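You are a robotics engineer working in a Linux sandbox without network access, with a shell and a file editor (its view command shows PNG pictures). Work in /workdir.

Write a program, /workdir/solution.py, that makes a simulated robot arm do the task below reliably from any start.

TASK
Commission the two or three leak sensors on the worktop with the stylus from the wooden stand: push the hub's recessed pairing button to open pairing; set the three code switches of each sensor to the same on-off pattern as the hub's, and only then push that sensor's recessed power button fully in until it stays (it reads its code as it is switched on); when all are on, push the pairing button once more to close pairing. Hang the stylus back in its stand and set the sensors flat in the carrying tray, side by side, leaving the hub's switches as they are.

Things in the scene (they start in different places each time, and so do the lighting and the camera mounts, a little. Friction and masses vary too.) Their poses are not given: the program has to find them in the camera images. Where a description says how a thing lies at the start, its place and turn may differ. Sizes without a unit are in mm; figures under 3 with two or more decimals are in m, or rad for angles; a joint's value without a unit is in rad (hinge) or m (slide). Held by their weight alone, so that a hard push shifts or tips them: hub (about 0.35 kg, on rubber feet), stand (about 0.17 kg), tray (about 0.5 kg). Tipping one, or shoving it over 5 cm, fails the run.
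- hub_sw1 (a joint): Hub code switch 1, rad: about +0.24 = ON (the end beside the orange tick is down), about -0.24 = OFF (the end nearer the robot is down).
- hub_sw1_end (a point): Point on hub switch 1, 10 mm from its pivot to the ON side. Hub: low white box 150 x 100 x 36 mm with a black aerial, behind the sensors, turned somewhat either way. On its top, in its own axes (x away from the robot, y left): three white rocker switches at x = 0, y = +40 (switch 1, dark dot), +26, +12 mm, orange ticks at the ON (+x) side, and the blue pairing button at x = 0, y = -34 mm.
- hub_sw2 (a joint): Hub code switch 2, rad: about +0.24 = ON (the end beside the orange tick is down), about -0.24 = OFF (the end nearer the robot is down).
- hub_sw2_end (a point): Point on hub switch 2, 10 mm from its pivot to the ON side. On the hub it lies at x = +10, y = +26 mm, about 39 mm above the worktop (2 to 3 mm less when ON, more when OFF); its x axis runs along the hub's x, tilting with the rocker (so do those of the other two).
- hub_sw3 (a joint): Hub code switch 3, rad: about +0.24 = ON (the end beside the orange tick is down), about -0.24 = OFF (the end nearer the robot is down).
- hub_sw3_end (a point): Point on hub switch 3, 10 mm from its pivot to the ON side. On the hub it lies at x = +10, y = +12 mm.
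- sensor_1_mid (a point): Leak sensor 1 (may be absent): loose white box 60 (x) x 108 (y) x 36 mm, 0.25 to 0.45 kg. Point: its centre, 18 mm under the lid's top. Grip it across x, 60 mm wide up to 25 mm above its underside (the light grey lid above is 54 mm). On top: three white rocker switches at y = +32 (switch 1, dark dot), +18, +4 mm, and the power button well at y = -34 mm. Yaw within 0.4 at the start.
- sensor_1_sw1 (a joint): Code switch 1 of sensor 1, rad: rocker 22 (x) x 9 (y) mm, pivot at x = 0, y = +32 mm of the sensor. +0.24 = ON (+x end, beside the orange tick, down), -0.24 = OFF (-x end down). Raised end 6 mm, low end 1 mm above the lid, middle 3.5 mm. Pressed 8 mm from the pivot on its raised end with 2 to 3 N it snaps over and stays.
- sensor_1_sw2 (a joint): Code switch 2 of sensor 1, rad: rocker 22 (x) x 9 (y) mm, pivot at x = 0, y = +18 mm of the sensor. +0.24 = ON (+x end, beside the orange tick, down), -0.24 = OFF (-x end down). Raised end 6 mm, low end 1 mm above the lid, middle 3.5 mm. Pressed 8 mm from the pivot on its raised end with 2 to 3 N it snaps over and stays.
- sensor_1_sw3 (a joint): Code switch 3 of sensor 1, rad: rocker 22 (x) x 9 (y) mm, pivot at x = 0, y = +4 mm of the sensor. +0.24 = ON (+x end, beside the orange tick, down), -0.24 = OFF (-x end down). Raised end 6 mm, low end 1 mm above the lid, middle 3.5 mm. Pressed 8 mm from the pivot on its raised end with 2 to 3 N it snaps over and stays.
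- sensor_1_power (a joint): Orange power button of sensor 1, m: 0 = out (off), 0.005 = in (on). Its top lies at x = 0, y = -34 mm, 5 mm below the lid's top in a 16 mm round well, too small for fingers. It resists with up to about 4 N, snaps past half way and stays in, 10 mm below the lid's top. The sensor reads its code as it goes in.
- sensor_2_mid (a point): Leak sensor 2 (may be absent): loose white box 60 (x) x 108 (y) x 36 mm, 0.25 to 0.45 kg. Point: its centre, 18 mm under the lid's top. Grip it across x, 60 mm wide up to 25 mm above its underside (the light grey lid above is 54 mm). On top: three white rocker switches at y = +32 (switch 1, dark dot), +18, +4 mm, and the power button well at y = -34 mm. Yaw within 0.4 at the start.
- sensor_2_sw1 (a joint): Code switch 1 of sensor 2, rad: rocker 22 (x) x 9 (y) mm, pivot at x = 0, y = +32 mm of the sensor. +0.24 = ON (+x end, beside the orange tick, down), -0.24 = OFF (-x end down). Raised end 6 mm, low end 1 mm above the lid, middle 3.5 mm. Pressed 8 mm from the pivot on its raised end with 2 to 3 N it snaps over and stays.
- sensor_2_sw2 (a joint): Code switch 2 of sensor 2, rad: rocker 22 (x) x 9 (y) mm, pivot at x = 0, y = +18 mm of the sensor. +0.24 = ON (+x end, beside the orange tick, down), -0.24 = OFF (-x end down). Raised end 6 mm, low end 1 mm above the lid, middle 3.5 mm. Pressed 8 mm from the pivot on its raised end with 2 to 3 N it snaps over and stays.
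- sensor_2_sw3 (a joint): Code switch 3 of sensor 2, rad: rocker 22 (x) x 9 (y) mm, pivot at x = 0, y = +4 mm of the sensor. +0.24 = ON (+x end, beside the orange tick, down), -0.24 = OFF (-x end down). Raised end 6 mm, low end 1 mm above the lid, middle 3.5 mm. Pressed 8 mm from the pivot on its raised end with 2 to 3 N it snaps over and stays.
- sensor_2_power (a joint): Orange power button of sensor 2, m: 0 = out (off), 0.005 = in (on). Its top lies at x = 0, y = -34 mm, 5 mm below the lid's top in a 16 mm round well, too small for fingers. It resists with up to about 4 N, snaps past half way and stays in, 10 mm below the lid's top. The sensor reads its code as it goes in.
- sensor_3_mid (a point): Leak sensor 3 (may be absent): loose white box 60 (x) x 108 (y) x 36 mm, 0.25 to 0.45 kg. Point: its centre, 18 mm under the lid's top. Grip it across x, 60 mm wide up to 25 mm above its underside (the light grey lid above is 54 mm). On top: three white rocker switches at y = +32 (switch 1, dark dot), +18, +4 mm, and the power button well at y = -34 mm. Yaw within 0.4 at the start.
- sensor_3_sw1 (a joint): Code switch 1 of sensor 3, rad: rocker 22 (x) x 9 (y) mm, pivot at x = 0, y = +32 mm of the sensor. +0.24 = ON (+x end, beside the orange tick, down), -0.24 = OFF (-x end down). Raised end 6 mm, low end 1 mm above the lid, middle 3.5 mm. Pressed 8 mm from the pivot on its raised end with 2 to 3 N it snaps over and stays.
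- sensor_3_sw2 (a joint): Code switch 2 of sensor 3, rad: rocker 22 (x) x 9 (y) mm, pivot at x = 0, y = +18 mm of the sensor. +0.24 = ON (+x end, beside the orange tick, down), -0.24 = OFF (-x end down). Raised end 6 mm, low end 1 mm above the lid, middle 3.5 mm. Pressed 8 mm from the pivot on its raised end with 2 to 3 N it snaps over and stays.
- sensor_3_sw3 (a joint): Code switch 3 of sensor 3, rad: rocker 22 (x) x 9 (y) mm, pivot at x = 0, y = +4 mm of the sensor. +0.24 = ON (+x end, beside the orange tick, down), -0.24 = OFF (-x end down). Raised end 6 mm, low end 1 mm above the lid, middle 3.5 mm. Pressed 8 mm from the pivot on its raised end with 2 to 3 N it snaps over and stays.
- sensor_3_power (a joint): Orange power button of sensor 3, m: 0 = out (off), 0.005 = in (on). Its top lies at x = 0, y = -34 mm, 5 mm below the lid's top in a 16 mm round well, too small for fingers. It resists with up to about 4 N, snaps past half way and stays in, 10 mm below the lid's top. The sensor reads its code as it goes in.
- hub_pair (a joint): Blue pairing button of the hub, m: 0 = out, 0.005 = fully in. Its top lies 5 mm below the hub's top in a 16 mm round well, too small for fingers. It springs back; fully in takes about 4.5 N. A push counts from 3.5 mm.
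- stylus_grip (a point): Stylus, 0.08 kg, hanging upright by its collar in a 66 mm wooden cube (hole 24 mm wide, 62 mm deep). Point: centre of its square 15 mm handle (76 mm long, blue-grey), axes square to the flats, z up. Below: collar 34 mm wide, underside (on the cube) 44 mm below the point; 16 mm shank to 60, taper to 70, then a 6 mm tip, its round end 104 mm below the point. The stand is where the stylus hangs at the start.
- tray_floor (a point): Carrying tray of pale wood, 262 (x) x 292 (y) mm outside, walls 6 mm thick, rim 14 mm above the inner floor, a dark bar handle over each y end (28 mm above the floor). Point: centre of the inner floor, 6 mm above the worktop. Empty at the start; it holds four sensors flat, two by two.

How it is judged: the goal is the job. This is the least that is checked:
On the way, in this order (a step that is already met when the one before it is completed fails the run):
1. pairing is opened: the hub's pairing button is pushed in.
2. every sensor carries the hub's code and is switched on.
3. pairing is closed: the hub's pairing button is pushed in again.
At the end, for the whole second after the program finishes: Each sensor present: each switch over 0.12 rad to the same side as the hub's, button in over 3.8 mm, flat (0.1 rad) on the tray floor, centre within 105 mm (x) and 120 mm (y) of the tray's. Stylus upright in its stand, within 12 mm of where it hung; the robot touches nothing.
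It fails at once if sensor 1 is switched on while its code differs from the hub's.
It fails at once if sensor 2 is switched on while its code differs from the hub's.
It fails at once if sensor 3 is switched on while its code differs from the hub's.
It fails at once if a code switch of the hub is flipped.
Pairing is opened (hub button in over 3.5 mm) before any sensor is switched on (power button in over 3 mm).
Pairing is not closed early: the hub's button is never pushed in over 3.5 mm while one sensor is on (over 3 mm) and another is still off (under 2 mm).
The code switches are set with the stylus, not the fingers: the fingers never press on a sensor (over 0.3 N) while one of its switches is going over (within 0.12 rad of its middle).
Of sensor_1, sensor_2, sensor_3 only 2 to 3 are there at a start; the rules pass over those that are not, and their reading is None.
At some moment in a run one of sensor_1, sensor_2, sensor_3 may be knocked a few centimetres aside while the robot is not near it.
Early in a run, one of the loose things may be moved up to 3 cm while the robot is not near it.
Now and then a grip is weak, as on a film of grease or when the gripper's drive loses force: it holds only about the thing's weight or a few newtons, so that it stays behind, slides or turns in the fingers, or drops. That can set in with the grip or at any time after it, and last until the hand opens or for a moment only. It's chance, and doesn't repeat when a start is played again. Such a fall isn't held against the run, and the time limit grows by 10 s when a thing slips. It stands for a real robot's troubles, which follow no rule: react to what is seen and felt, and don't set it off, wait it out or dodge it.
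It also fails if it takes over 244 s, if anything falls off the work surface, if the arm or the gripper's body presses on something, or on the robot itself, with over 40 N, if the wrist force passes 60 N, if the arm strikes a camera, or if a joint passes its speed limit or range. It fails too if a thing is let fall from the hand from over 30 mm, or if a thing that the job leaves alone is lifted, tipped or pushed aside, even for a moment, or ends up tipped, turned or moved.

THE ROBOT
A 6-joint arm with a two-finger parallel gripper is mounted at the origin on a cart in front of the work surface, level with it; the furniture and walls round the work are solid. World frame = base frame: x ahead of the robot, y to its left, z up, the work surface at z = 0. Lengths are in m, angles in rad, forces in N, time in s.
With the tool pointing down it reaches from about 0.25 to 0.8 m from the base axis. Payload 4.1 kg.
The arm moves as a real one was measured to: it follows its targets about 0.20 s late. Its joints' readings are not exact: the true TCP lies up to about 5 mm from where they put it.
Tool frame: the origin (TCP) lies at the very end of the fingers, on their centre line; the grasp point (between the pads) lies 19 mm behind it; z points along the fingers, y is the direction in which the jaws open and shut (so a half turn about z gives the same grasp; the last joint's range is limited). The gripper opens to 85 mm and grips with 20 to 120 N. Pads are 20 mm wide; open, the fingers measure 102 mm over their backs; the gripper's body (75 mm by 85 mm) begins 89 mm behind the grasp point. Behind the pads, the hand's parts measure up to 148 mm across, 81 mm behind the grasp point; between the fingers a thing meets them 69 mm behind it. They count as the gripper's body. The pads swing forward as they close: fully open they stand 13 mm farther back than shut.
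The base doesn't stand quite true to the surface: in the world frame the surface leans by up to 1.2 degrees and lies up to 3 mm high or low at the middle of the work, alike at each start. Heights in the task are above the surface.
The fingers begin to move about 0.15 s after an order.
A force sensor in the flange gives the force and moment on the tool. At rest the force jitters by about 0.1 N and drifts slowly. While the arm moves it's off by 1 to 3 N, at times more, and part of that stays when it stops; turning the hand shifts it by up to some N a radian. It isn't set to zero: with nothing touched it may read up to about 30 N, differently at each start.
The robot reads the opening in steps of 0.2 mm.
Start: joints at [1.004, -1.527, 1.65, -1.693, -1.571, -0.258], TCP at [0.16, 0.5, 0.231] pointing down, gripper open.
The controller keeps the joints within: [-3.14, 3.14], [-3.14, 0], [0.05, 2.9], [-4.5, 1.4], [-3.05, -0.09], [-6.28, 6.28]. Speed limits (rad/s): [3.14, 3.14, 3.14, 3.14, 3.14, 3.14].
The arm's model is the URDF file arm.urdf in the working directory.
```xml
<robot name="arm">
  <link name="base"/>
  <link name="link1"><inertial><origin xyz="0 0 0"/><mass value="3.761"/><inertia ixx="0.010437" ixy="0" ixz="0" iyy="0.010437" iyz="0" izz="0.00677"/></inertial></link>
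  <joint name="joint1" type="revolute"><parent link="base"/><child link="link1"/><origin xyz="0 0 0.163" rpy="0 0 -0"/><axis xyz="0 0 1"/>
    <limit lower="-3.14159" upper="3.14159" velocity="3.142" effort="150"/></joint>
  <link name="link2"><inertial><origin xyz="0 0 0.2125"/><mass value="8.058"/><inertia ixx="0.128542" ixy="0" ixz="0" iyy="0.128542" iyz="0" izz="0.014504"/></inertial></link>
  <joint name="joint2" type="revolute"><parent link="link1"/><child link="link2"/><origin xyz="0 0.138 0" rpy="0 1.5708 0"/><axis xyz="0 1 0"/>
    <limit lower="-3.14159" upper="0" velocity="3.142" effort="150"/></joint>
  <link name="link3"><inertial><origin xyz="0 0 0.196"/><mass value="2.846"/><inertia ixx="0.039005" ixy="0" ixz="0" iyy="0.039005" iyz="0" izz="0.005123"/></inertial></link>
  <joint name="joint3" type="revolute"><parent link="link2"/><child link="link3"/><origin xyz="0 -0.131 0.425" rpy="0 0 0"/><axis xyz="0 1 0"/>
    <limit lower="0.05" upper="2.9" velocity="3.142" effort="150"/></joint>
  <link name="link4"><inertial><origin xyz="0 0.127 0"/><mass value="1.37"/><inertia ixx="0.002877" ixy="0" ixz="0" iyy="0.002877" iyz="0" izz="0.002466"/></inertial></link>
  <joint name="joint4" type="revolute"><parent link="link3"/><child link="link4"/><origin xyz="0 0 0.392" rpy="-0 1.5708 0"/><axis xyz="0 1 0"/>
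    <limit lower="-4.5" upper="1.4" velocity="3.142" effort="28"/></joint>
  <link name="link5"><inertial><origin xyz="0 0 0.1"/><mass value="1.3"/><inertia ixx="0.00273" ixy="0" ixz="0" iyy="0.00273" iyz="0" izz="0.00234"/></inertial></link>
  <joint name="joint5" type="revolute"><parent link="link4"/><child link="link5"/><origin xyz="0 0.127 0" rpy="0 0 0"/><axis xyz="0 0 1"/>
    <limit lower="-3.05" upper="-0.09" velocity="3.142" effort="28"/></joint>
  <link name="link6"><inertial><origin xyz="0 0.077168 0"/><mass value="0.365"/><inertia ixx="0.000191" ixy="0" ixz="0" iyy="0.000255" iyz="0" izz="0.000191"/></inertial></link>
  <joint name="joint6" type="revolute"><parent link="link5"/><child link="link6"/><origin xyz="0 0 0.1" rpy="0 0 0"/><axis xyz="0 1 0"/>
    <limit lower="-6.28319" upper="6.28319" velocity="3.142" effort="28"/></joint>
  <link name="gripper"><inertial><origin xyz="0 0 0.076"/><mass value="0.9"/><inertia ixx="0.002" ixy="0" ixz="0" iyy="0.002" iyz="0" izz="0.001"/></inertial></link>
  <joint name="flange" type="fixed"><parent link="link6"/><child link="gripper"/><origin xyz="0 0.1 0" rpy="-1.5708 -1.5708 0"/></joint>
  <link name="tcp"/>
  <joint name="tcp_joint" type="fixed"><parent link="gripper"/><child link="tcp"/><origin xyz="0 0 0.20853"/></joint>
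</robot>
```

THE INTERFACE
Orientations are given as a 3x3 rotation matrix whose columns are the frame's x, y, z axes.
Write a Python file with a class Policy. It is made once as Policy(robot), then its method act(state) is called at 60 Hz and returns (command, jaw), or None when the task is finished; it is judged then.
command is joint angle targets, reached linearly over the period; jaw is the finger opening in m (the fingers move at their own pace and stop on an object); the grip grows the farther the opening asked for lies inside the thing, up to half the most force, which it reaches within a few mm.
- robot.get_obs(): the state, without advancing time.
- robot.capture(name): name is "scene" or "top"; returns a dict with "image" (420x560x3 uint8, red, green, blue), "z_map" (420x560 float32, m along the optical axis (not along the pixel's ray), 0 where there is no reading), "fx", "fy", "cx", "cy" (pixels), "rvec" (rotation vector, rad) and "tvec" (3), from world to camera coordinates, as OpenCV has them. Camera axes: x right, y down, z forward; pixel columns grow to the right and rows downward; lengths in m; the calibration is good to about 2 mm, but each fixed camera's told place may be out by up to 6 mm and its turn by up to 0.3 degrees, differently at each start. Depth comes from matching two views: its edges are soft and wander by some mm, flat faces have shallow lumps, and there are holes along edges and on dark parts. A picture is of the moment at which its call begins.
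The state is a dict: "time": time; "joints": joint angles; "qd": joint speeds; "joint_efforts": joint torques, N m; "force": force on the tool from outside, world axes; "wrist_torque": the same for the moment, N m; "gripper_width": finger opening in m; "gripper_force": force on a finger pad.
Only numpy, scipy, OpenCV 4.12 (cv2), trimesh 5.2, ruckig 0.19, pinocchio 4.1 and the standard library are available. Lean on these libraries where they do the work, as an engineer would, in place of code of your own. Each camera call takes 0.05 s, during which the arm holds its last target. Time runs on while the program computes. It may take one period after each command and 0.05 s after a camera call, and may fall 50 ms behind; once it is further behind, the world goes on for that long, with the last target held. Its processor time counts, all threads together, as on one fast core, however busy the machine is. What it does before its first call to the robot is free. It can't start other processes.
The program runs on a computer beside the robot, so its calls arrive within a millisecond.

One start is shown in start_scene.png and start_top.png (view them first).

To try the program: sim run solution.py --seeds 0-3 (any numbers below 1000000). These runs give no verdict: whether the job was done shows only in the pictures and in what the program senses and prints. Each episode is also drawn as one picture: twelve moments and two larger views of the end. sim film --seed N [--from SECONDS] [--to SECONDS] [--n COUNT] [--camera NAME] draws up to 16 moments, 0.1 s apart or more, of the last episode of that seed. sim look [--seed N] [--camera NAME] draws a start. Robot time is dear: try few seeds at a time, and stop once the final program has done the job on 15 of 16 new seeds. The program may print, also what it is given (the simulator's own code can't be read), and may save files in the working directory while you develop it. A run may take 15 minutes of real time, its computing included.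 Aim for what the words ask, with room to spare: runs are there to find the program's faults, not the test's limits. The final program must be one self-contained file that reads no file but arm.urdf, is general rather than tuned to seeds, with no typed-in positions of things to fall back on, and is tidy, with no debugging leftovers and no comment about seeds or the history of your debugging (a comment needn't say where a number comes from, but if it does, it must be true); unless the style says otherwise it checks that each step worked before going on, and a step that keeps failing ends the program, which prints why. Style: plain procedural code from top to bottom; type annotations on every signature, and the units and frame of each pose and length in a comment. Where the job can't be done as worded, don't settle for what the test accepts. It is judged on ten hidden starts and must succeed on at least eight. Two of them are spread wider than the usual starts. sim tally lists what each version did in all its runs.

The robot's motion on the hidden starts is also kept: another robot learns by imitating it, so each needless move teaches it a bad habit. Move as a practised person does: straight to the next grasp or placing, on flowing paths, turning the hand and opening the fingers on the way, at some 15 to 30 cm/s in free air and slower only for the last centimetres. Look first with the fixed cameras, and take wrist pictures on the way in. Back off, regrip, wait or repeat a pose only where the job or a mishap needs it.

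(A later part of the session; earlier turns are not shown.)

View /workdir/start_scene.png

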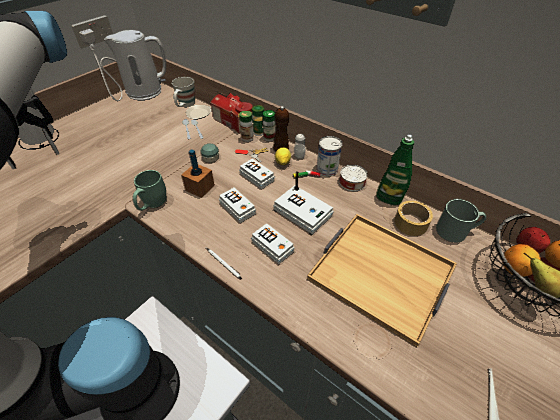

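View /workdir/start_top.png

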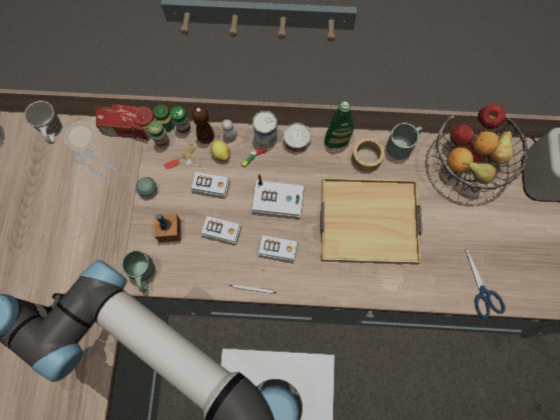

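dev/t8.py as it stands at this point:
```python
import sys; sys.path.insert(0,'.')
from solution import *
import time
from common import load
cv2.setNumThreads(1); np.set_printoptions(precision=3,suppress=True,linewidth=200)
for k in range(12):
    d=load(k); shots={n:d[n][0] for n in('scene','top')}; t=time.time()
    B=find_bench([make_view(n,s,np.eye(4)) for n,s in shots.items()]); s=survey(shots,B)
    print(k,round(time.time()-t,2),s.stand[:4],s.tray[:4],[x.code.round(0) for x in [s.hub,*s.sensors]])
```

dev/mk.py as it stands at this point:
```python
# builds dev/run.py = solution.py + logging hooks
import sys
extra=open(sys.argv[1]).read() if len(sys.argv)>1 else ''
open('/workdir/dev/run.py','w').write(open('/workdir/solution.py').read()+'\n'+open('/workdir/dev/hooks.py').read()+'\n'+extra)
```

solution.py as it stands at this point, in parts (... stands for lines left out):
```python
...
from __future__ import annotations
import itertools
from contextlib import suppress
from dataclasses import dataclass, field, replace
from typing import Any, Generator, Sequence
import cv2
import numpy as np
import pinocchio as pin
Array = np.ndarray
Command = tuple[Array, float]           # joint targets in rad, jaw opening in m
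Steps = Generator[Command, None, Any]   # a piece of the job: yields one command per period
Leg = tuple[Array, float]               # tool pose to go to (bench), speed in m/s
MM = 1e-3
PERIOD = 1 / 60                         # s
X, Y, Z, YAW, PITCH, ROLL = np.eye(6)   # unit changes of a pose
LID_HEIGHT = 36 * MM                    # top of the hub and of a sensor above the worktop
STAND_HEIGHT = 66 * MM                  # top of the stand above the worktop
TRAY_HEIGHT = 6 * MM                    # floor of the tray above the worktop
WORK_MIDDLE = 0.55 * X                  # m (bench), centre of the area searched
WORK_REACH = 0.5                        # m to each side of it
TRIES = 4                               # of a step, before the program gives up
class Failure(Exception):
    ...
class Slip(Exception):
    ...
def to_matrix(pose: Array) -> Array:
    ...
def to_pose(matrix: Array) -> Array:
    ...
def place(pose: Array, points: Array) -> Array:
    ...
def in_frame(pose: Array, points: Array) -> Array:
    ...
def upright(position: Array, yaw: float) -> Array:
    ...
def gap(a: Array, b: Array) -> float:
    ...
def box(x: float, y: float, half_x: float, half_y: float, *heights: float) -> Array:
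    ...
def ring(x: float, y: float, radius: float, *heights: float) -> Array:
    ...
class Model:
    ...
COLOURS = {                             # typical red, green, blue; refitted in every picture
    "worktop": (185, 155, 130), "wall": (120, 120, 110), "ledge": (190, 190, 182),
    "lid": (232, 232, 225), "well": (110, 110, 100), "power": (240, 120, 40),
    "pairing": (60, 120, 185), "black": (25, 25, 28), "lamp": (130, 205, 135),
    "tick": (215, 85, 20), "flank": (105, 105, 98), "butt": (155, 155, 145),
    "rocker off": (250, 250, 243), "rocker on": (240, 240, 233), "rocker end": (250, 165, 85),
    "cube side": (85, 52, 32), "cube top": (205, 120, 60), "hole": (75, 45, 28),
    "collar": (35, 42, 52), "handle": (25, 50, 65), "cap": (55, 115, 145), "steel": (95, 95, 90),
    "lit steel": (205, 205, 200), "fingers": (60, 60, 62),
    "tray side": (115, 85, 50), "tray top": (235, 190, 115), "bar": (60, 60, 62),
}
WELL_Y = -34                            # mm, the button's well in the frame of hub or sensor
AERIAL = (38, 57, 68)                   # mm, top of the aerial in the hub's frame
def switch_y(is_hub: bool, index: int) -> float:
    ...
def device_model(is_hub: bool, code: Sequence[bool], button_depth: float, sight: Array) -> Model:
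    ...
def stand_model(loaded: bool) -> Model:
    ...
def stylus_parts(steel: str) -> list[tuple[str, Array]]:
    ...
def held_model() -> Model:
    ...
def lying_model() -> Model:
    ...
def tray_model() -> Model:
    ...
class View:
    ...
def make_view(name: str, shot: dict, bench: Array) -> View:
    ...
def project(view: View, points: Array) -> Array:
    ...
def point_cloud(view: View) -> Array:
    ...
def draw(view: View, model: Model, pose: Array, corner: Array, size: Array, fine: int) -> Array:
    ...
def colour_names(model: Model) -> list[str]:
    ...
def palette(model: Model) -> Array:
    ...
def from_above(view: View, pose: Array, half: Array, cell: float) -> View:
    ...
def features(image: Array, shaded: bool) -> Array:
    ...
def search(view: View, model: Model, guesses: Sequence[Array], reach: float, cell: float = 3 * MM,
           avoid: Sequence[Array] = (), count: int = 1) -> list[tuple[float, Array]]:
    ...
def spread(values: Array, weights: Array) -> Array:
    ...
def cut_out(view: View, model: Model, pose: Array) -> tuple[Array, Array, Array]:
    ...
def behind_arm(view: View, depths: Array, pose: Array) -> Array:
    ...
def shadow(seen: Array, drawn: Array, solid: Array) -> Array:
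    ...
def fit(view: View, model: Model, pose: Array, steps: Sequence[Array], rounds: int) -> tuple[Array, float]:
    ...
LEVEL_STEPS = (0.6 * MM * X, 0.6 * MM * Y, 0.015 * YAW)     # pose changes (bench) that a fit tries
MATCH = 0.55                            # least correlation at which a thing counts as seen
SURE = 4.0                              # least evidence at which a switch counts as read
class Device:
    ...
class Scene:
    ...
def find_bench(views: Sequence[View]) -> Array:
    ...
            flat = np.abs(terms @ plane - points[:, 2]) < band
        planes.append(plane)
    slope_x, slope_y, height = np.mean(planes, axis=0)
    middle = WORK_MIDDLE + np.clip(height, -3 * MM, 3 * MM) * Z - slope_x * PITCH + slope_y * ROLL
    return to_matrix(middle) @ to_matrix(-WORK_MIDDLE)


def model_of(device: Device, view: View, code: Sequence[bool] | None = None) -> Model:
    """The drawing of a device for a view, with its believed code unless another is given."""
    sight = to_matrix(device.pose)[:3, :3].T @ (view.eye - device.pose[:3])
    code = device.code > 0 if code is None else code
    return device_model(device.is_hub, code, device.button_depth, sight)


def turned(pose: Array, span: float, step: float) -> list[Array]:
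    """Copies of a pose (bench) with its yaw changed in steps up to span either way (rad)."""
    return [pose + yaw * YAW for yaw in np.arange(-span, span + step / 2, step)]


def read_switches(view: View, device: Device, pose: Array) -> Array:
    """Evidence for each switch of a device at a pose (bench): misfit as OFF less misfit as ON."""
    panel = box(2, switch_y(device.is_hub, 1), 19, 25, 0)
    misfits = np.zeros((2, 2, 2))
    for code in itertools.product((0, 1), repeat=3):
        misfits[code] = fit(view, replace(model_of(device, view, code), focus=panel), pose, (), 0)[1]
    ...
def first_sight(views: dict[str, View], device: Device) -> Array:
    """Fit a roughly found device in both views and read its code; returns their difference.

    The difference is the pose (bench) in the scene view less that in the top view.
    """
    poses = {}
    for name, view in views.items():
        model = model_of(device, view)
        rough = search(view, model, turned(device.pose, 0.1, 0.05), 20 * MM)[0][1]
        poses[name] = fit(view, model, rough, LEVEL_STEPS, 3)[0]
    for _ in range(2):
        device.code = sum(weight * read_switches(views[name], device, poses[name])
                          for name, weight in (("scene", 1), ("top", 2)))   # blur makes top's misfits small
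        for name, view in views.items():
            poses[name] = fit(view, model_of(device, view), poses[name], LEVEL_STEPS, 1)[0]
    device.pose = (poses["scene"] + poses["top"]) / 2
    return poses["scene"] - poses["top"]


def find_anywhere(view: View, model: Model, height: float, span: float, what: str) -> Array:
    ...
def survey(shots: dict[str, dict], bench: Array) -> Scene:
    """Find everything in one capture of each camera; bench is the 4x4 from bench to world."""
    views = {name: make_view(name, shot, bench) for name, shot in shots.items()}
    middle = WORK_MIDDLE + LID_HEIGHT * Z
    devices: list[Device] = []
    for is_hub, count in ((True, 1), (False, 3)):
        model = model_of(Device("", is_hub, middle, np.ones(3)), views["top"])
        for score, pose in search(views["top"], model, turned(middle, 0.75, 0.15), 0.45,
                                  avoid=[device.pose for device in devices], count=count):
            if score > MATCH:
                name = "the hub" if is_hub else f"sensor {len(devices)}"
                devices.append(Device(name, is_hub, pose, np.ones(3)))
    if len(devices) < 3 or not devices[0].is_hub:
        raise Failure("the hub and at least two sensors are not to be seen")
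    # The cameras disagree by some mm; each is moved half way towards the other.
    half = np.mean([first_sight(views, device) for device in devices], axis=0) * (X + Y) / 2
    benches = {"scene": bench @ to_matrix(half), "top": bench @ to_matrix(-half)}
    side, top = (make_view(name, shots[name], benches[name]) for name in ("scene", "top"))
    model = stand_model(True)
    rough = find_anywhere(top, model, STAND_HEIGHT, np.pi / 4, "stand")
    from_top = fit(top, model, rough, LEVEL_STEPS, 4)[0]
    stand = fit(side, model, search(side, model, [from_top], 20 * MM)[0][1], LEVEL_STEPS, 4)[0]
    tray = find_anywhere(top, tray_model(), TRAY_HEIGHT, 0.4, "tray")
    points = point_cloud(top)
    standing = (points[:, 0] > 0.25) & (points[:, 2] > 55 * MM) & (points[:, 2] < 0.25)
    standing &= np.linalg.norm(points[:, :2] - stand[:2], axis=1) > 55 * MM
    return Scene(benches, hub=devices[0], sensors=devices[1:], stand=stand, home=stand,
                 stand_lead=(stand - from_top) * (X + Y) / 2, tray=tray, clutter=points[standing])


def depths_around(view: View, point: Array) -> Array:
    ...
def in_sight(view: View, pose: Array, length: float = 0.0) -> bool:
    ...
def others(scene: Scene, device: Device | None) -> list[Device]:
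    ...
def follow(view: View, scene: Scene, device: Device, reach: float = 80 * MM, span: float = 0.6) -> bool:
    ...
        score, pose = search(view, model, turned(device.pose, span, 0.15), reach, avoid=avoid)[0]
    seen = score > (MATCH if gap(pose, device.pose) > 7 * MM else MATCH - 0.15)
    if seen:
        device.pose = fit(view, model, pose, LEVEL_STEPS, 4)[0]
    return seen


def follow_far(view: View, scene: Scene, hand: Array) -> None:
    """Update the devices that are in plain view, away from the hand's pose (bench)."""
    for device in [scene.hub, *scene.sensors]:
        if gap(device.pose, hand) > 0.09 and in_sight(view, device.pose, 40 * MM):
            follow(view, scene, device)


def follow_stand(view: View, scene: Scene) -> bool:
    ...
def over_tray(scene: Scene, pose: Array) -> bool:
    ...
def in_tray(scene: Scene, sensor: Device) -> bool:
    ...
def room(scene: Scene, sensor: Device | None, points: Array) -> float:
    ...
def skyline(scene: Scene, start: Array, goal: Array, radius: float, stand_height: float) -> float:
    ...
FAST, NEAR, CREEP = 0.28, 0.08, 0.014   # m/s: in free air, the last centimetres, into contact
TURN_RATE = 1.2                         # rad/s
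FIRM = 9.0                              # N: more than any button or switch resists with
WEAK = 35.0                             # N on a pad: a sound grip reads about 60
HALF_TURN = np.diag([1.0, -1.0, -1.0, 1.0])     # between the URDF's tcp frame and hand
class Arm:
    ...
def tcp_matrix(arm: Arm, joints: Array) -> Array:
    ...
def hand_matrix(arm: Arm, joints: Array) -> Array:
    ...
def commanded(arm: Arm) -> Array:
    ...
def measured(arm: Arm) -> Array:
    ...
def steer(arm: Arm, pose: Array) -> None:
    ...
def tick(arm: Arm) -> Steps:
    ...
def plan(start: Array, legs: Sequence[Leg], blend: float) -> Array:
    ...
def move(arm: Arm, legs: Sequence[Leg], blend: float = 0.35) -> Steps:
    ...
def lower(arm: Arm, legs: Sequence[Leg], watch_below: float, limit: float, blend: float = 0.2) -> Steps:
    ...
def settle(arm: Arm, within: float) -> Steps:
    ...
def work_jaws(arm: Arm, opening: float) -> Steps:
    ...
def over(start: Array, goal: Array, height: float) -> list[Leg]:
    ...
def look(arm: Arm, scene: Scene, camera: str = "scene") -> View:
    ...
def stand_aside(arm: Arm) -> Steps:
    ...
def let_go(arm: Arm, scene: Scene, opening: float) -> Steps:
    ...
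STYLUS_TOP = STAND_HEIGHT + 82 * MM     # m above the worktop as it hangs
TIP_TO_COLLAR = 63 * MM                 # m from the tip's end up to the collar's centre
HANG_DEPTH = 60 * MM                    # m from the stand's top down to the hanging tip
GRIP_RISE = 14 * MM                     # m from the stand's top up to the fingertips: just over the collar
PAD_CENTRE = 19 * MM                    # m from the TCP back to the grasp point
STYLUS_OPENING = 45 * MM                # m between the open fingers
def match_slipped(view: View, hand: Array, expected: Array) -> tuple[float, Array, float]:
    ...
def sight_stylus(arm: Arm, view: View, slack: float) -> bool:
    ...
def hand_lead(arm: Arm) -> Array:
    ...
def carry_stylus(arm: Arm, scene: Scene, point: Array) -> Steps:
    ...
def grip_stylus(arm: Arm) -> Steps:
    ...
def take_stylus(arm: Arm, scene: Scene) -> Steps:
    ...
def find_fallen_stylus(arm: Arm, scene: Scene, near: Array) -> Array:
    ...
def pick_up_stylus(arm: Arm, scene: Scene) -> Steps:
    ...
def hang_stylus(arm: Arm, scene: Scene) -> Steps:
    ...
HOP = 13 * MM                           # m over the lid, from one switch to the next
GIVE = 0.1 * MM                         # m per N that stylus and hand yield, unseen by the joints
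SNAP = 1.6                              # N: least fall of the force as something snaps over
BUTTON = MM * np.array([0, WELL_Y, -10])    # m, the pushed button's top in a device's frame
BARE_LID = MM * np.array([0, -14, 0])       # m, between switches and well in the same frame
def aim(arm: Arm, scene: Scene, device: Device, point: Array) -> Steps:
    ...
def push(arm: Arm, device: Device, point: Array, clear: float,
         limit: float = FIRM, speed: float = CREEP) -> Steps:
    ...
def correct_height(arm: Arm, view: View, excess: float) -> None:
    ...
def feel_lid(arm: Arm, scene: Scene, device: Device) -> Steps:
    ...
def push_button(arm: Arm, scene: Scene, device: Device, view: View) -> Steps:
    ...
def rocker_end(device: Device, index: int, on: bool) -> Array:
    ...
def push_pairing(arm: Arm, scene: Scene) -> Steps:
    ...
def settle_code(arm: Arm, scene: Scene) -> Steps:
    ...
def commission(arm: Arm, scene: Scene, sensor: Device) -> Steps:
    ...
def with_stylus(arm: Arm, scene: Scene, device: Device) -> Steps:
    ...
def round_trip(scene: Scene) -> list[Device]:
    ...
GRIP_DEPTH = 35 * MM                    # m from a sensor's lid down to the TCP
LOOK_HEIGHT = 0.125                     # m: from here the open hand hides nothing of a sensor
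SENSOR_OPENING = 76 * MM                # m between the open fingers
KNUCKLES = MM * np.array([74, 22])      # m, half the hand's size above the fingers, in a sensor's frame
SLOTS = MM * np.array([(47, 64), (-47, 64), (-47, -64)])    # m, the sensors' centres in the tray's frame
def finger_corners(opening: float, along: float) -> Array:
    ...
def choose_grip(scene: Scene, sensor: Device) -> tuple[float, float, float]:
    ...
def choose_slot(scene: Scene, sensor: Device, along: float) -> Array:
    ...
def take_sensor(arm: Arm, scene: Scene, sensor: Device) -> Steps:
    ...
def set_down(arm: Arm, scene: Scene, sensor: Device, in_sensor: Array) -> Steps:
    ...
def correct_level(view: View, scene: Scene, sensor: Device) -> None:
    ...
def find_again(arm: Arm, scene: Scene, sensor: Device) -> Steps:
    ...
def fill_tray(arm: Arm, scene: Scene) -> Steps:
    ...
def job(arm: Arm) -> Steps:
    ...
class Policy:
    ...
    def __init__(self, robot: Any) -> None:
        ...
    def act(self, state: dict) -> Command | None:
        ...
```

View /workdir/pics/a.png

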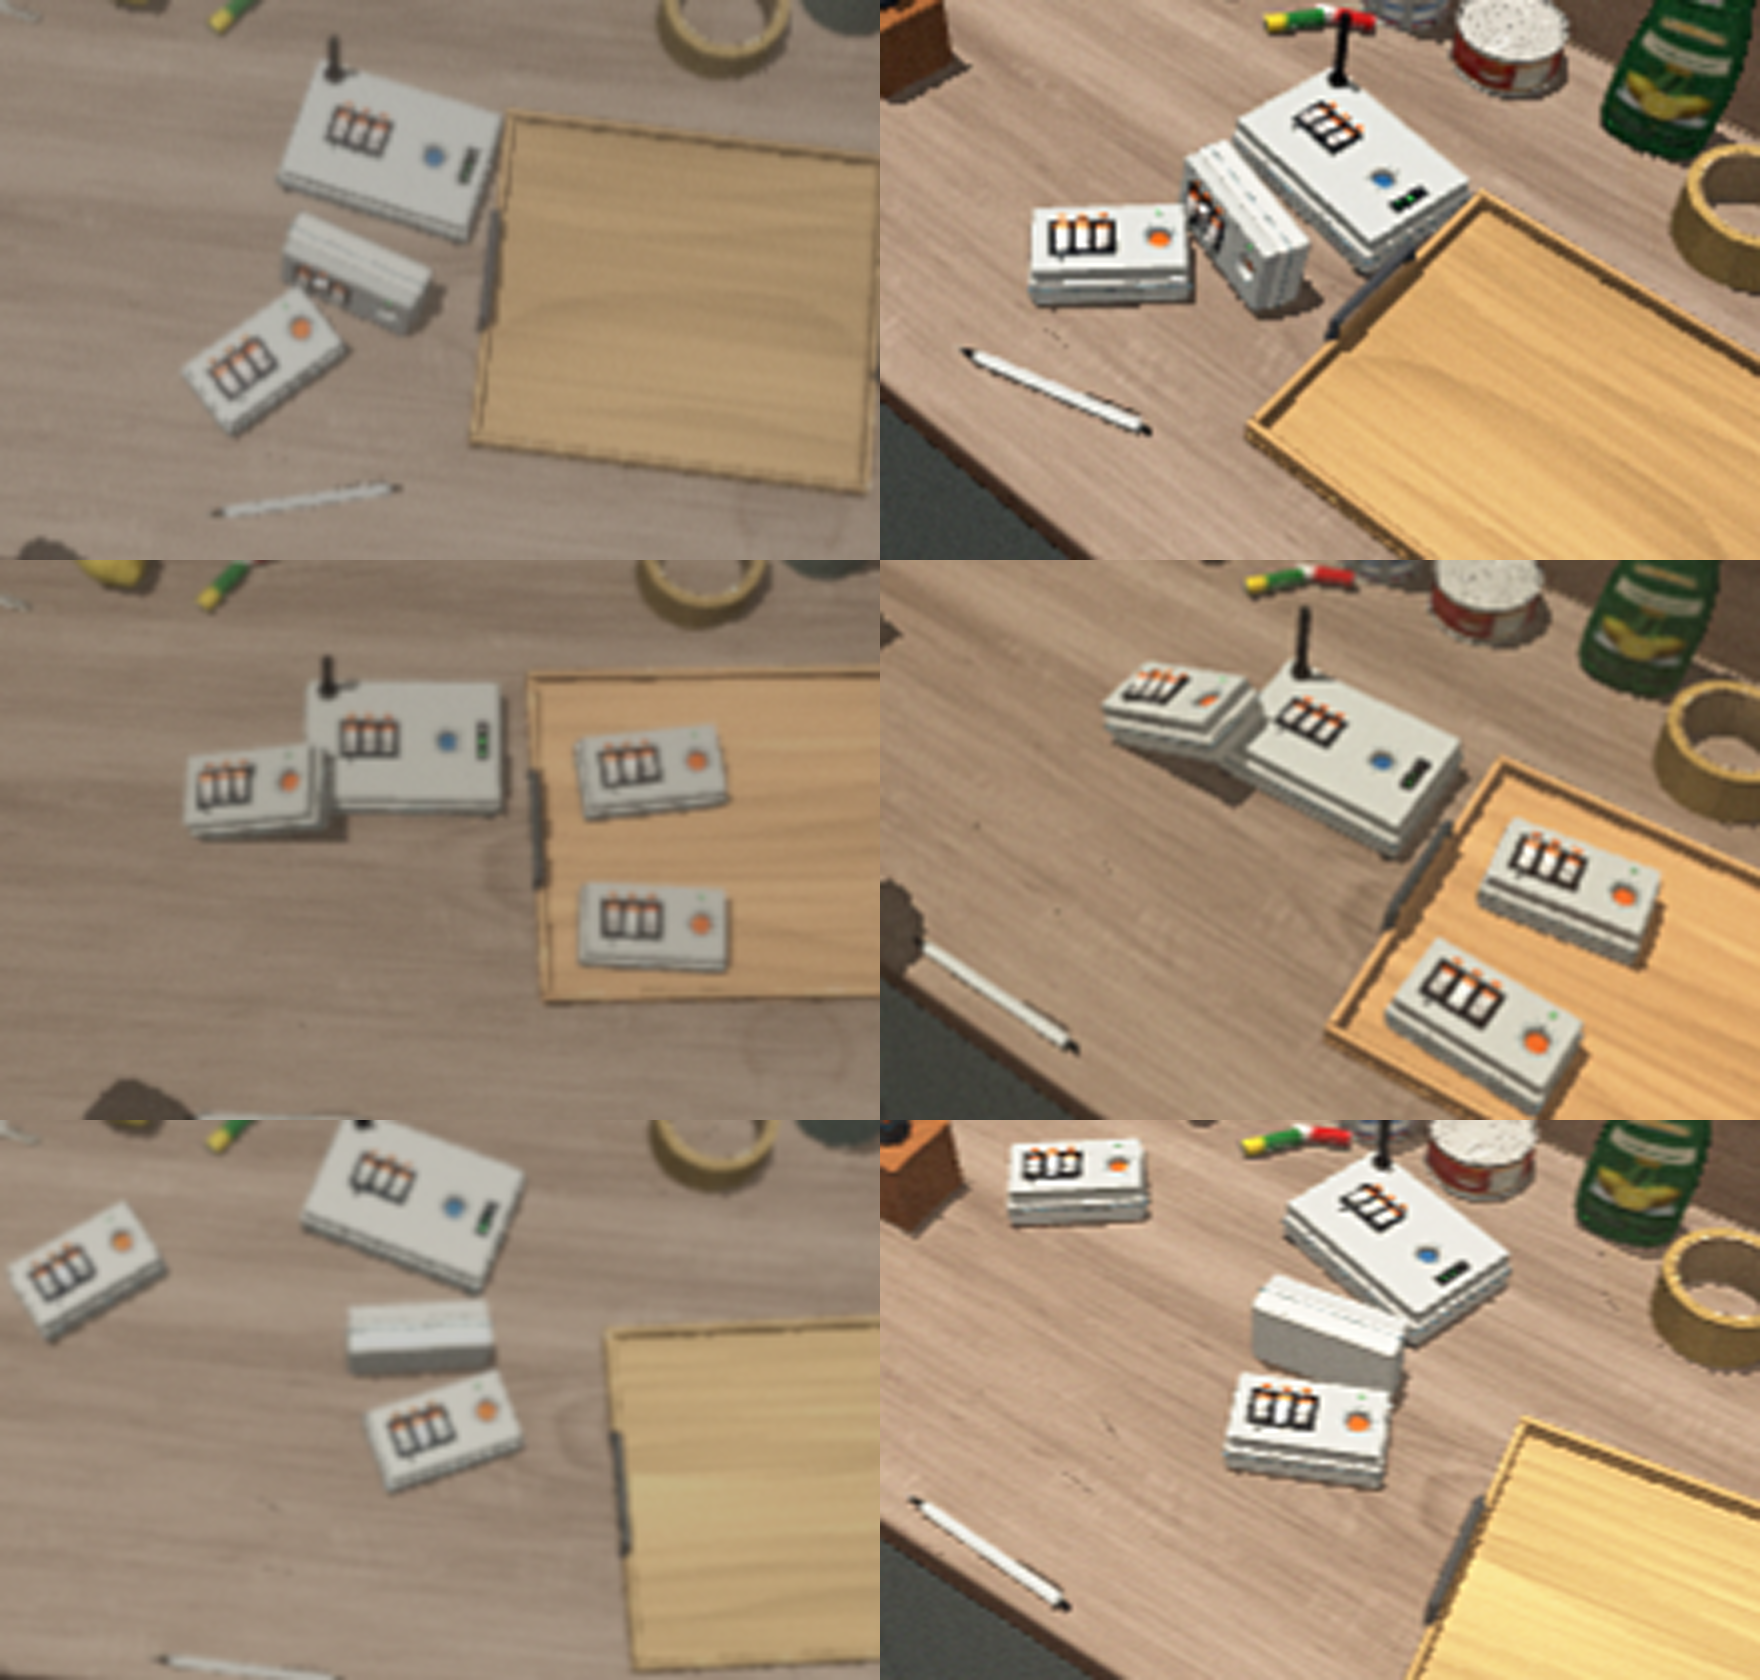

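```bash
cd /workdir && sed -n '/^# -* the sensors into the tray/,/^# -* the job/p' solution.py; sed -n '/^def over(/,/^def look/p' solution.py
```

```text
# ---------------------------------------------------------------- the sensors into the tray

GRIP_DEPTH = 35 * MM                    # m from a sensor's lid down to the TCP
LOOK_HEIGHT = 0.125                     # m: from here the open hand hides nothing of a sensor
SENSOR_OPENING = 76 * MM                # m between the open fingers
KNUCKLES = MM * np.array([74, 22])      # m, half the hand's size above the fingers, in a sensor's frame
SLOTS = MM * np.array([(47, 64), (-47, 64), (-47, -64)])    # m, the sensors' centres in the tray's frame


def finger_corners(opening: float, along: float) -> Array:
    """Corners (m, a sensor's frame) of the fingers, at an opening and a place along it (m)."""
    return np.vstack([box(side * (opening / MM / 2 + 6), along / MM, 6, 11, 0) for side in (-1, 1)])


def choose_grip(scene: Scene, sensor: Device) -> tuple[float, float, float]:
    """Room for the hand, its opening and its place along the sensor (all m) for the best grip."""
    tall = in_frame(sensor.pose, np.vstack([scene.clutter, place(scene.stand, ring(0, 0, 12, 0))]))
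    grips = []
    for along in MM * np.array([0, -12, 12, -24, 24, -36, 36]):
        for opening in (SENSOR_OPENING, 68 * MM):
            low = room(scene, sensor, place(sensor.pose, finger_corners(opening, along)))
            high = (np.abs(tall[:, :2] - [0, along]) - KNUCKLES).max(1).min()
            grips.append((min(low, high), opening, along))
    return max(grips, key=lambda grip: min(grip[0], 4 * MM) + 0.3 * grip[1] - 0.05 * abs(grip[2]))


def choose_slot(scene: Scene, sensor: Device, along: float) -> Array:
    """Pose (bench) of the lid in the tray: the next slot, or the nearest place that is free.

    along: m, the fingers' place along the sensor.
    """
    slot = SLOTS[sum(in_tray(scene, other) for other in scene.sensors if other is not sensor)]
    outline = np.vstack([box(0, 0, x, y, 0) for x in (0, 30) for y in (0, 27, 54)]
                        + [finger_corners(SENSOR_OPENING, along)])
    spots = sorted(itertools.product(np.arange(-67, 68, 19) * MM, np.arange(-72, 73, 12) * MM),
                   key=lambda spot: gap(np.array(spot), slot))
    for spot in [slot, *spots]:
        pose = upright(place(scene.tray, np.r_[spot, LID_HEIGHT]), scene.tray[3])
        if room(scene, sensor, place(pose, outline)) > 4 * MM:
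            return pose
    raise Failure(f"the tray has no free place for {sensor.name}")


def take_sensor(arm: Arm, scene: Scene, sensor: Device) -> Steps:
    """Grip a sensor across its width; returns the hand's pose in the sensor's frame."""
    start = commanded(arm)
    across = (np.pi / 2 - np.pi * np.round(sensor.pose[3] / np.pi)) * YAW   # the lesser turn of two
    above = sensor.pose + (LOOK_HEIGHT - LID_HEIGHT) * Z + across - sensor.lead
    arm.jaw = SENSOR_OPENING
    height = skyline(scene, start, above, 60 * MM, STYLUS_TOP) + 15 * MM
    yield from move(arm, over(start, above, height))
    view = look(arm, scene)
    if in_sight(view, sensor.pose, 40 * MM) and not follow(view, scene, sensor):
        raise Slip
    _, arm.jaw, along = choose_grip(scene, sensor)
    in_sensor = along * Y - GRIP_DEPTH * Z + across
    grip = to_pose(to_matrix(sensor.pose) @ to_matrix(in_sensor)) - sensor.lead
    legs = [(grip + 70 * MM * Z, FAST), (grip + 38 * MM * Z, 0.15), (grip, NEAR)]
    _, trace = yield from lower(arm, legs, grip[2] + 48 * MM, 6.0, 0.25)
    if trace[-1, 0] > grip[2] + 12 * MM:
        raise Slip
    arm.jaw = 40 * MM
    yield from tick(arm)
    follow_far(look(arm, scene), scene, grip)
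    yield from work_jaws(arm, 40 * MM)
    if not 53 * MM < arm.state["gripper_width"] < 64 * MM or arm.state["gripper_force"] < WEAK:
        raise Slip
    arm.least_width = 45 * MM
    return in_sensor


def set_down(arm: Arm, scene: Scene, sensor: Device, in_sensor: Array) -> Steps:
    """Carry the held sensor to a free place in the tray, lower it until it rests, and let go.

    in_sensor is the hand's pose in the sensor's frame.
    """
    for attempt in range(2):
        start = commanded(arm)
        slot = choose_slot(scene, sensor, in_sensor[1]) + (np.pi / 2 - in_sensor[3]) * YAW
        goal = to_pose(to_matrix(slot) @ to_matrix(in_sensor)) - scene.hub.lead
        height = skyline(scene, start, goal, 80 * MM, STYLUS_TOP) + 22 * MM
        legs = over(start, goal + 42 * MM * Z, height)
        legs += [(goal + 7 * MM * Z, NEAR), (goal - 20 * MM * Z, 0.02)]
        landed, trace = yield from lower(arm, legs, goal[2] + 46 * MM, 7.0, 0.35)
        if not landed:
            raise Failure(f"{sensor.name} does not meet the tray's floor")
        if trace[-1, 0] < goal[2] + 22 * MM or attempt:
            break
        print(f"{sensor.name} landed too high; looking at the tray again")
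        yield from stand_aside(arm)
        on_worktop = replace(scene, sensors=[other for other in scene.sensors if other is not sensor])
        for camera in ("top", "scene"):
            follow_far(look(arm, scene, camera), on_worktop, arm.rest)
    sensor.pose = slot
    yield from let_go(arm, scene, SENSOR_OPENING)


def correct_level(view: View, scene: Scene, sensor: Device) -> None:
    """Move a sensor that was matched at worktop level up its line of sight, to what it lies on."""
    sight = np.r_[view.eye - sensor.pose[:3], 0, 0, 0]
    depths = depths_around(view, sensor.pose)
    rises = sight[2] * (1 - depths / (view.matrix[2] @ np.r_[sensor.pose[:3], 1]))
    stacked = (20 * MM < rises) & (rises < 55 * MM)     # on the hub or another sensor
    rise = np.median(rises[stacked]) if stacked.mean() > 0.5 else TRAY_HEIGHT * over_tray(scene, sensor.pose)
    sensor.pose = sensor.pose + rise * sight / sight[2]


def find_again(arm: Arm, scene: Scene, sensor: Device) -> Steps:
    """After a mishap with a sensor, open the hand, lift it and find where the sensor now lies."""
    print(f"no hold of {sensor.name}; looking for it")
    here = measured(arm)
    yield from work_jaws(arm, SENSOR_OPENING)
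    yield from move(arm, [(upright(np.r_[here[:2], max(here[2], LOOK_HEIGHT)], here[3]), FAST)])
    yield from settle(arm, 20 * MM)
    view = look(arm, scene)
    sensor.pose = upright(np.r_[here[:2], LID_HEIGHT], 0.0)
    if not follow(view, scene, sensor, 0.15, np.pi / 2):
        yield from stand_aside(arm)
        view = look(arm, scene, "top")
        sensor.pose = WORK_MIDDLE + LID_HEIGHT * Z
        if not follow(view, scene, sensor, WORK_REACH, np.pi):
            raise Failure(f"{sensor.name} is not to be seen lying face up")
    correct_level(view, scene, sensor)


def fill_tray(arm: Arm, scene: Scene) -> Steps:
    """Set all the sensors in the tray, the nearest first unless it is hemmed in, and lift the hand."""
    for _ in range(len(scene.sensors) + 2 * TRIES):
        here = commanded(arm)
        waiting = [sensor for sensor in scene.sensors if not in_tray(scene, sensor)]
        if waiting:
            free = [sensor for sensor in waiting if choose_grip(scene, sensor)[0] >= 3 * MM]
            sensor = min(free or waiting, key=lambda sensor: gap(sensor.pose, here))
            try:
                in_sensor = yield from take_sensor(arm, scene, sensor)
                yield from set_down(arm, scene, sensor, in_sensor)
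            except Slip:
                yield from find_again(arm, scene, sensor)
            continue
        yield from move(arm, [(here + max(LOOK_HEIGHT - here[2], 0) * Z, FAST)])
        yield from settle(arm, 5 * MM)
        for camera in ("scene", "top"):
            view = look(arm, scene, camera)
            for sensor in scene.sensors:
                if in_sight(view, sensor.pose, 40 * MM):
                    follow(view, scene, sensor)
        if all(in_tray(scene, sensor) for sensor in scene.sensors):
            return
    raise Failure("the sensors could not all be set in the tray")


# ---------------------------------------------------------------- the job
def over(start: Array, goal: Array, height: float) -> list[Leg]:
    """Legs from one pose to another (bench) that cross at or above a height (m)."""
    legs = [(start + (height - start[2]) * Z, FAST)] if start[2] < height else []
    return legs + [(goal + max(height - goal[2], 0) * Z, FAST), (goal, 0.6 * FAST)]


def look(arm: Arm, scene: Scene, camera: str = "scene") -> View:
```

```bash
cd /workdir && python - <<'E'
s=open('solution.py').read()
def rep(a,b,n=1):
    global s
    assert s.count(a)==n,(a,s.count(a))
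    s=s.replace(a,b)
rep('turned(middle, 0.75, 0.15), 0.45,','turned(middle, 1.05, 0.15), 0.45,')
rep('''SENSOR_OPENING = 76 * MM                # m between the open fingers
''','''SENSOR_WIDTH = 60 * MM                  # m, where it is gripped
SENSOR_OPENING = 76 * MM                # m between the fingers as they let go
WIDE_OPENING = 84 * MM                  # m between them on the way to a grip, if there is room
''')
rep('[(47, 64), (-47, 64), (-47, -64)]','[(-47, -64), (47, 64), (-47, 64)]')
rep('''        for opening in (SENSOR_OPENING, 68 * MM):
''','''        for opening in (WIDE_OPENING, SENSOR_OPENING, 68 * MM):
''')
rep('''            grips.append((min(low, high), opening, along))
    return max(grips, key=lambda grip: min(grip[0], 4 * MM) + 0.3 * grip[1] - 0.05 * abs(grip[2]))
''','''            grips.append((min(low, high, (opening - SENSOR_WIDTH) / 2), opening, along))
    return max(grips, key=lambda grip: grip[0] - 0.2 * abs(grip[2]))
''')
rep('''    slot = SLOTS[sum(in_tray(scene, other) for other in scene.sensors if other is not sensor)]
''','''    to_come = sum(not in_tray(scene, other) for other in scene.sensors if other is not sensor)
    slot = SLOTS[-1 - to_come]
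''')
rep('''def take_sensor(''','''def propped(sensor: Device) -> float:
    """How far (m) a fallen sensor is held up by something under it; 0 on the worktop or in the tray."""
    rise = sensor.pose[2] - LID_HEIGHT
    return rise if rise > TRAY_HEIGHT + 1 * MM else 0.0


def take_sensor(''')
rep('''    arm.jaw = SENSOR_OPENING
    height''','''    arm.jaw = WIDE_OPENING
    height''')
rep('''    if in_sight(view, sensor.pose, 40 * MM) and not follow(view, scene, sensor):
        raise Slip
''','''    if not propped(sensor) and in_sight(view, sensor.pose, 40 * MM) and not follow(view, scene, sensor):
        raise Slip
''')
rep('''    if trace[-1, 0] > grip[2] + 12 * MM:
''','''    if trace[-1, 0] > grip[2] + 12 * MM + min(propped(sensor), 10 * MM):
''')
rep('''    if not 53 * MM < arm.state["gripper_width"] < 64 * MM or arm.state["gripper_force"] < WEAK:
''','''    if not -7 * MM < arm.state["gripper_width"] - SENSOR_WIDTH < 4 * MM or arm.state["gripper_force"] < WEAK:
''')
rep('''def set_down(''','''def way_past_hub(scene: Scene, start: Array, goal: Array) -> list[Array]:
    """Poses (bench) from start to goal, by the hub's front if the straight way crosses its switches."""
    switches = place(scene.hub.pose, switch_y(True, 1) * MM * Y[:3])
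    if not min(start[1], goal[1]) < switches[1] < max(start[1], goal[1]):
        return [start, goal]
    abreast = start + (goal - start) * (switches[1] - start[1]) / (goal[1] - start[1])
    return [start, abreast - max(abreast[0] - switches[0] + 80 * MM, 0) * X, goal]


def set_down(''')
rep('''        start = commanded(arm)
        slot = choose_slot''','''        slot = choose_slot''')
rep('''        height = skyline(scene, start, goal, 80 * MM, STYLUS_TOP) + 22 * MM
        legs = over(start, goal + 42 * MM * Z, height)
        legs += [(goal + 7 * MM * Z, NEAR), (goal - 20 * MM * Z, 0.02)]
''','''        way = way_past_hub(scene, commanded(arm), goal)
        height = max(skyline(scene, a, b, 80 * MM, STYLUS_TOP) for a, b in itertools.pairwise(way)) + 22 * MM
        legs = [(pose + max(height + propped(sensor) - pose[2], 0) * Z, FAST) for pose in way]
        legs += [(goal + 42 * MM * Z, 0.6 * FAST), (goal + 7 * MM * Z, NEAR), (goal - 20 * MM * Z, 0.02)]
''')
rep('''goal[2] + 22 * MM or attempt:''','''goal[2] + 22 * MM + propped(sensor) or attempt:''')
rep('''    stacked = (20 * MM < rises) & (rises < 55 * MM)     # on the hub or another sensor
    rise = np.median(rises[stacked]) if stacked.mean() > 0.5 else TRAY_HEIGHT * over_tray(scene, sensor.pose)
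''','''    floor = TRAY_HEIGHT * over_tray(scene, sensor.pose)
    raised = (floor + 9 * MM < rises) & (rises < 55 * MM)       # on or against another thing
    rise = np.median(rises[raised]) if raised.mean() > 0.5 else floor
''')
rep('''    """Set all the sensors in the tray, the nearest first unless it is hemmed in, and lift the hand."""
''','''    """Set all the sensors in the tray and lift the hand.

    The one nearest the tray goes first unless it is hemmed in, so that none is carried over another.
    """
''')
rep('''key=lambda sensor: gap(sensor.pose, here))''','''key=lambda sensor: gap(sensor.pose, scene.tray))''')
rep('''        here = commanded(arm)
        waiting =''','''        waiting =''')
rep('''            continue
        yield from move(arm, [(here + max(LOOK''','''            continue
        here = commanded(arm)
        yield from move(arm, [(here + max(LOOK''')
rep('''        if gap(device.pose, hand) > 0.09 and in_sight''','''        if gap(device.pose, hand) > 0.09 and not propped(device) and in_sight''')
a=s.index('def propped('); b=s.index('def take_sensor(')
f=s[a:b].replace('sensor: Device','device: Device').replace('sensor.pose','device.pose'); s=s[:a]+s[b:]
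rep('def follow_far(',f+'def follow_far(')
open('solution.py','w').write(s)
E
awk 'length>109{print FNR": "$0}' solution.py; python dev/t8.py | cut -c1-150
sed -i 's/(c==1 and p\[2\]>.004) or (c==2 and p\[1\]<(_d\[.y0.\]+rim)\/2+.08) or (c==3 and p\[1\]<rim+.085) or (c==5 and p\[1\]<rim+.02)/(c==1 and p[2]>.004) or (c==3 and p[1]<rim+.20) or (c==4 and p[1]<rim+.11)/' dev/x_sdrop.py; grep -n "c==1" dev/x_sdrop.py
python dev/mk.py dev/x_sdrop.py && sim run dev/run.py --seeds 401,402,208 2>&1 | cut -c1-170
```

```text
0 1.24 [ 0.466  0.418  0.066 -0.024] [ 0.49  -0.368  0.006 -0.05 ] [array([-12.,  11.,  11.]), array([ 13., -16.,  13.]), array([-15., -19., -14.]), a
1 1.02 [ 0.507  0.406  0.066 -0.176] [ 0.532 -0.308  0.006 -0.   ] [array([12.,  8., 10.]), array([ 12., -16., -18.]), array([-12., -11.,  12.])]
2 0.92 [0.471 0.321 0.066 0.066] [ 0.486 -0.28   0.006 -0.083] [array([-12.,  11.,  14.]), array([ 14., -15., -15.]), array([ 15., -16.,  13.]), array
3 0.93 [0.456 0.337 0.066 1.35 ] [ 0.442 -0.338  0.006 -0.05 ] [array([11.,  9., 11.]), array([-15., -14.,  11.]), array([ 14., -16.,  12.]), array([ 
4 0.96 [0.455 0.403 0.066 0.427] [ 0.488 -0.332  0.006 -0.   ] [array([14., 10., 12.]), array([ -9., -11.,  -9.]), array([-12., -13.,   9.]), array([ 
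5 0.93 [0.455 0.329 0.066 0.414] [ 0.44  -0.254  0.006  0.05 ] [array([-10.,  11.,  -4.]), array([ 15., -11.,  10.]), array([-10., -16., -14.]), array
6 0.91 [ 0.474  0.385  0.066 -0.345] [ 0.502 -0.32   0.006  0.05 ] [array([ 9.,  9., -9.]), array([ 9., -9.,  7.]), array([ 10., -15., -14.]), array([
7 0.84 [0.467 0.374 0.066 0.324] [ 0.478 -0.332  0.006 -0.   ] [array([-10.,  10., -11.]), array([ 12., -10., -13.]), array([ 13., -13.,  14.])]
8 0.91 [0.513 0.398 0.066 0.193] [ 0.502 -0.332  0.006  0.05 ] [array([-6., 10.,  8.]), array([  9., -12.,  -9.]), array([-13., -17.,  11.]), array([ 
9 0.85 [0.457 0.386 0.066 0.36 ] [ 0.532 -0.308  0.006  0.05 ] [array([-12.,  13., -11.]), array([-10., -13.,  12.]), array([ 14., -14.,  16.])]
10 0.93 [ 0.484  0.377  0.066 -0.129] [ 0.488 -0.308  0.006 -0.083] [array([-14.,   9., -12.]), array([-12., -17.,  12.]), array([-12., -15.,   9.]), 
11 0.93 [ 0.492  0.363  0.066 -0.052] [ 0.442 -0.304  0.006 -0.05 ] [array([10.,  6., 10.]), array([-11., -10., -12.]), array([ 17., -13., -11.]), arr
12:            if (c==1 and p[2]>.004) or (c==3 and p[1]<rim+.20) or (c==4 and p[1]<rim+.11):
seed 401: ran (25.37 s, 1.24 s of it while the program computed)
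  peaks (forces smoothed over 0.04 s; joint_speed as a share of its limit): {'wrist_N': 44.58, 'joint_speed': 0.4}
  printed:
    cam half diff [-1.1 -2.6] stand [488.4 344.8  66.   -9.4] [ 0.2 -0.3] tray [ 524. -260.    6.   -0.]
    the hub [616.4  -1.7  36.  -12.1] [10.   9.2 11.9]
    sensor 1 [543.4 165.2  36.   -0.4] [ 13.5 -16.6  15.7]
    sensor 2 [445.9  72.4  36.   43.6] [ -9.8 -12.1  11.4]
    5.6 lower False z 4.2 F -0.6 w 84.0
    6.0 grip sensor 2 [12. 84.  0.]
    6.2 OPEN 1 [445.7  72.4   4.8]
    no hold of sensor 2; looking for it
    7.7 follow sensor 2 True [0.09, 0.8] [-18.1  42.2  41.7]
    7.7 found [450.4  68.7  36.   41.7] False
    9.7 lower False z 4.2 F -0.3 w 84.0
    10.1 grip sensor 2 [12. 84.  0.]
    12.6 lower True z 7.0 F 17.6 w 56.1
    15.9 lower False z 4.1 F -0.5 w 84.0
    16.4 grip sensor 1 [12. 84.  0.]
    17.2 OPEN 3 [529.1  84.1  63.1]
    no hold of sensor 1; looking for it
    18.7 follow sensor 1 True [0.12, 0.68] [ 8.1 35.1  1.3]
    18.7 found [513.2 -13.1  36.    1.3] False
    20.6 lower False z 4.3 F -0.1 w 68.1
    21.0 grip sensor 1 [ 3.7 68.  12. ]
    21.5 OPEN 4 [512.5  -4.5  37.7]
    22.7 lower True z 22.9 F 32.4 w 49.2
    23.8 follow sensor 1 False [0.1, 0.45] [0. 0. 0.]
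    23.9 stand True [0.58, 0.85] [-0.3  1.3  0.3]
    done
    WEAK FORCE [ 6.6 21.8] 0.0
    log 72032
seed 402: ran (53.88 s, 1.53 s of it while the program computed)
  peaks (forces smoothed over 0.04 s; joint_speed as a share of its limit): {'wrist_N': 52.98, 'joint_speed': 0.3}
  printed:
    cam half diff [ 2.5 -4.3] stand [473.3 400.4  66.  -11.4] [-0.6  0.8] tray [ 539.8 -284.2    6.     2.9]
    the hub [593.  -17.6  36.    1.8] [8.4 8.8 5.5]
    sensor 1 [454.4 -48.1  36.   -8.8] [ 10.7 -15.3  10.4]
    sensor 2 [437.3  87.5  36.    0.1] [-17.  -12.8   9.7]
    sensor 3 [521.9 274.2  36.   37.1] [-11.7  -9.7  -8.8]
    5.2 lower False z 4.2 F -0.5 w 84.0
    5.6 grip sensor 1 [12. 84.  0.]
    5.8 OPEN 1 [454.2 -48.1   4.7]
    no hold of sensor 1; looking for it
    7.3 follow sensor 1 True [-0.02, 0.8] [-13.8  44.8 -10.7]
    7.3 found [448.7 -53.9  36.  -10.7] False
    9.3 lower False z 4.2 F -0.4 w 84.0
    9.7 grip sensor 1 [12. 84.  0.]
    12.3 lower True z 6.6 F 15.1 w 56.3
    15.9 lower False z 4.1 F 0.2 w 84.0
    16.4 grip sensor 2 [12. 84.  0.]
    17.0 OPEN 3 [451.4  59.9  58.4]
    no hold of sensor 2; looking for it
    18.5 follow sensor 2 True [-0.02, 0.81] [-32.2  37.9  -0.7]
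    18.5 found [475.2 -18.6  36.   -0.7] False
    20.5 lower False z 4.2 F 0.1 w 84.0
    20.9 grip sensor 2 [12. 84.  0.]
    21.4 OPEN 4 [481.4 -29.3  50.2]
    22.6 lower True z 32.5 F 20.9 w 49.0
    sensor 2 landed too high; looking at the tray again
    26.7 follow the hub True [0.62, 0.89] [10.9 -0.7  7.9]
    26.7 follow sensor 1 True [0.13, 0.78] [  4.9 -36.6  -4.1]
    30.8 lower True z 33.1 F 25.4 w 48.8
    33.3 lower False z 10.1 F -0.7 w 84.0
    33.8 grip sensor 1 [12. 84.  0.]
    35.2 lower True z 38.9 F 12.6 w 56.1
    sensor 1 landed too high; looking at the tray again
    39.3 follow sensor 2 True [0.13, 0.78] [-1.7 50.7 -3.3]
    43.3 lower True z 36.3 F 8.0 w 56.1
    47.0 lower False z 4.1 F -0.8 w 84.0
    47.0 follow sensor 1 True [0.39, 0.65] [ 11.3  -5.1 -11.7]
    47.4 grip sensor 3 [12. 84.  0.]
    51.2 lower True z 5.5 F 17.6 w 56.3
    51.2 follow sensor 1 True [0.59, 0.63] [-7.3 -0.1  6.7]
    52.3 follow sensor 3 True [0.72, 0.72] [-2.6 -2.8 -0.2]
    52.4 stand True [0.51, 0.87] [ 1.1 -1.4  0.2]
    done
    WEAK FORCE [17.2 21.6] 39.523000717163086
    log 06556
seed 208: stopped at 23.55 s: the force at the wrist passed 60 N (23.55 s, 1.42 s of it while the program computed)
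  peaks (forces smoothed over 0.04 s; joint_speed as a share of its limit): {'wrist_N': 62.05, 'joint_speed': 0.32}
  printed:
    cam half diff [3.7 0.7] stand [526.5 352.3  66.    1.7] [0.5 1.8] tray [ 479.6 -332.3    6.     7.6]
    the hub [680.2 -17.3  36.  -17.2] [10.1 11.1 11.2]
    sensor 1 [496.6 -54.5  36.   24.2] [ 8.  -8.9  8.7]
    sensor 2 [599.6 228.6  36.   37.1] [ 9.4 -6.4  8.8]
    sensor 3 [502.3 149.7  36.   -9.8] [-11.4 -13.2  12.4]
    5.3 lower False z 4.2 F 0.5 w 84.0
    5.7 grip sensor 1 [12. 84.  0.]
    6.0 OPEN 1 [495.4 -55.1   4.7]
    no hold of sensor 1; looking for it
    7.5 follow sensor 1 True [0.08, 0.66] [ 9.9 42.3 28.4]
    7.5 found [498.8 -63.5  36.   28.4] False
    9.4 lower False z 4.1 F 0.5 w 84.0
    9.8 grip sensor 1 [12. 84.  0.]
    12.5 lower True z 5.7 F 11.7 w 55.9
    16.6 lower False z 4.1 F -0.2 w 84.0
    17.0 grip sensor 3 [12. 84.  0.]
    18.1 OPEN 3 [508.1  13.2  63.7]
    no hold of sensor 3; looking for it
    19.6 follow sensor 3 True [0.13, 0.78] [16.9 40.1 -0.7]
    19.6 found [530.3 -81.7  36.   -0.7] False
    21.5 lower False z 4.1 F -0.9 w 84.0
    21.9 grip sensor 3 [12. 84.  0.]
    21.9 OPEN 4 [530.7 -81.9   2. ]
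    23.5 lower True z 30.0 F 55.1 w 48.5
    sensor 3 landed too high; looking at the tray again
seed 208 drawn, picture: /workdir/pics/film_54_208.png
seed 401 drawn, picture: /workdir/pics/film_54_401.png
seed 402 drawn, picture: /workdir/pics/film_54_402.png
3 run
```

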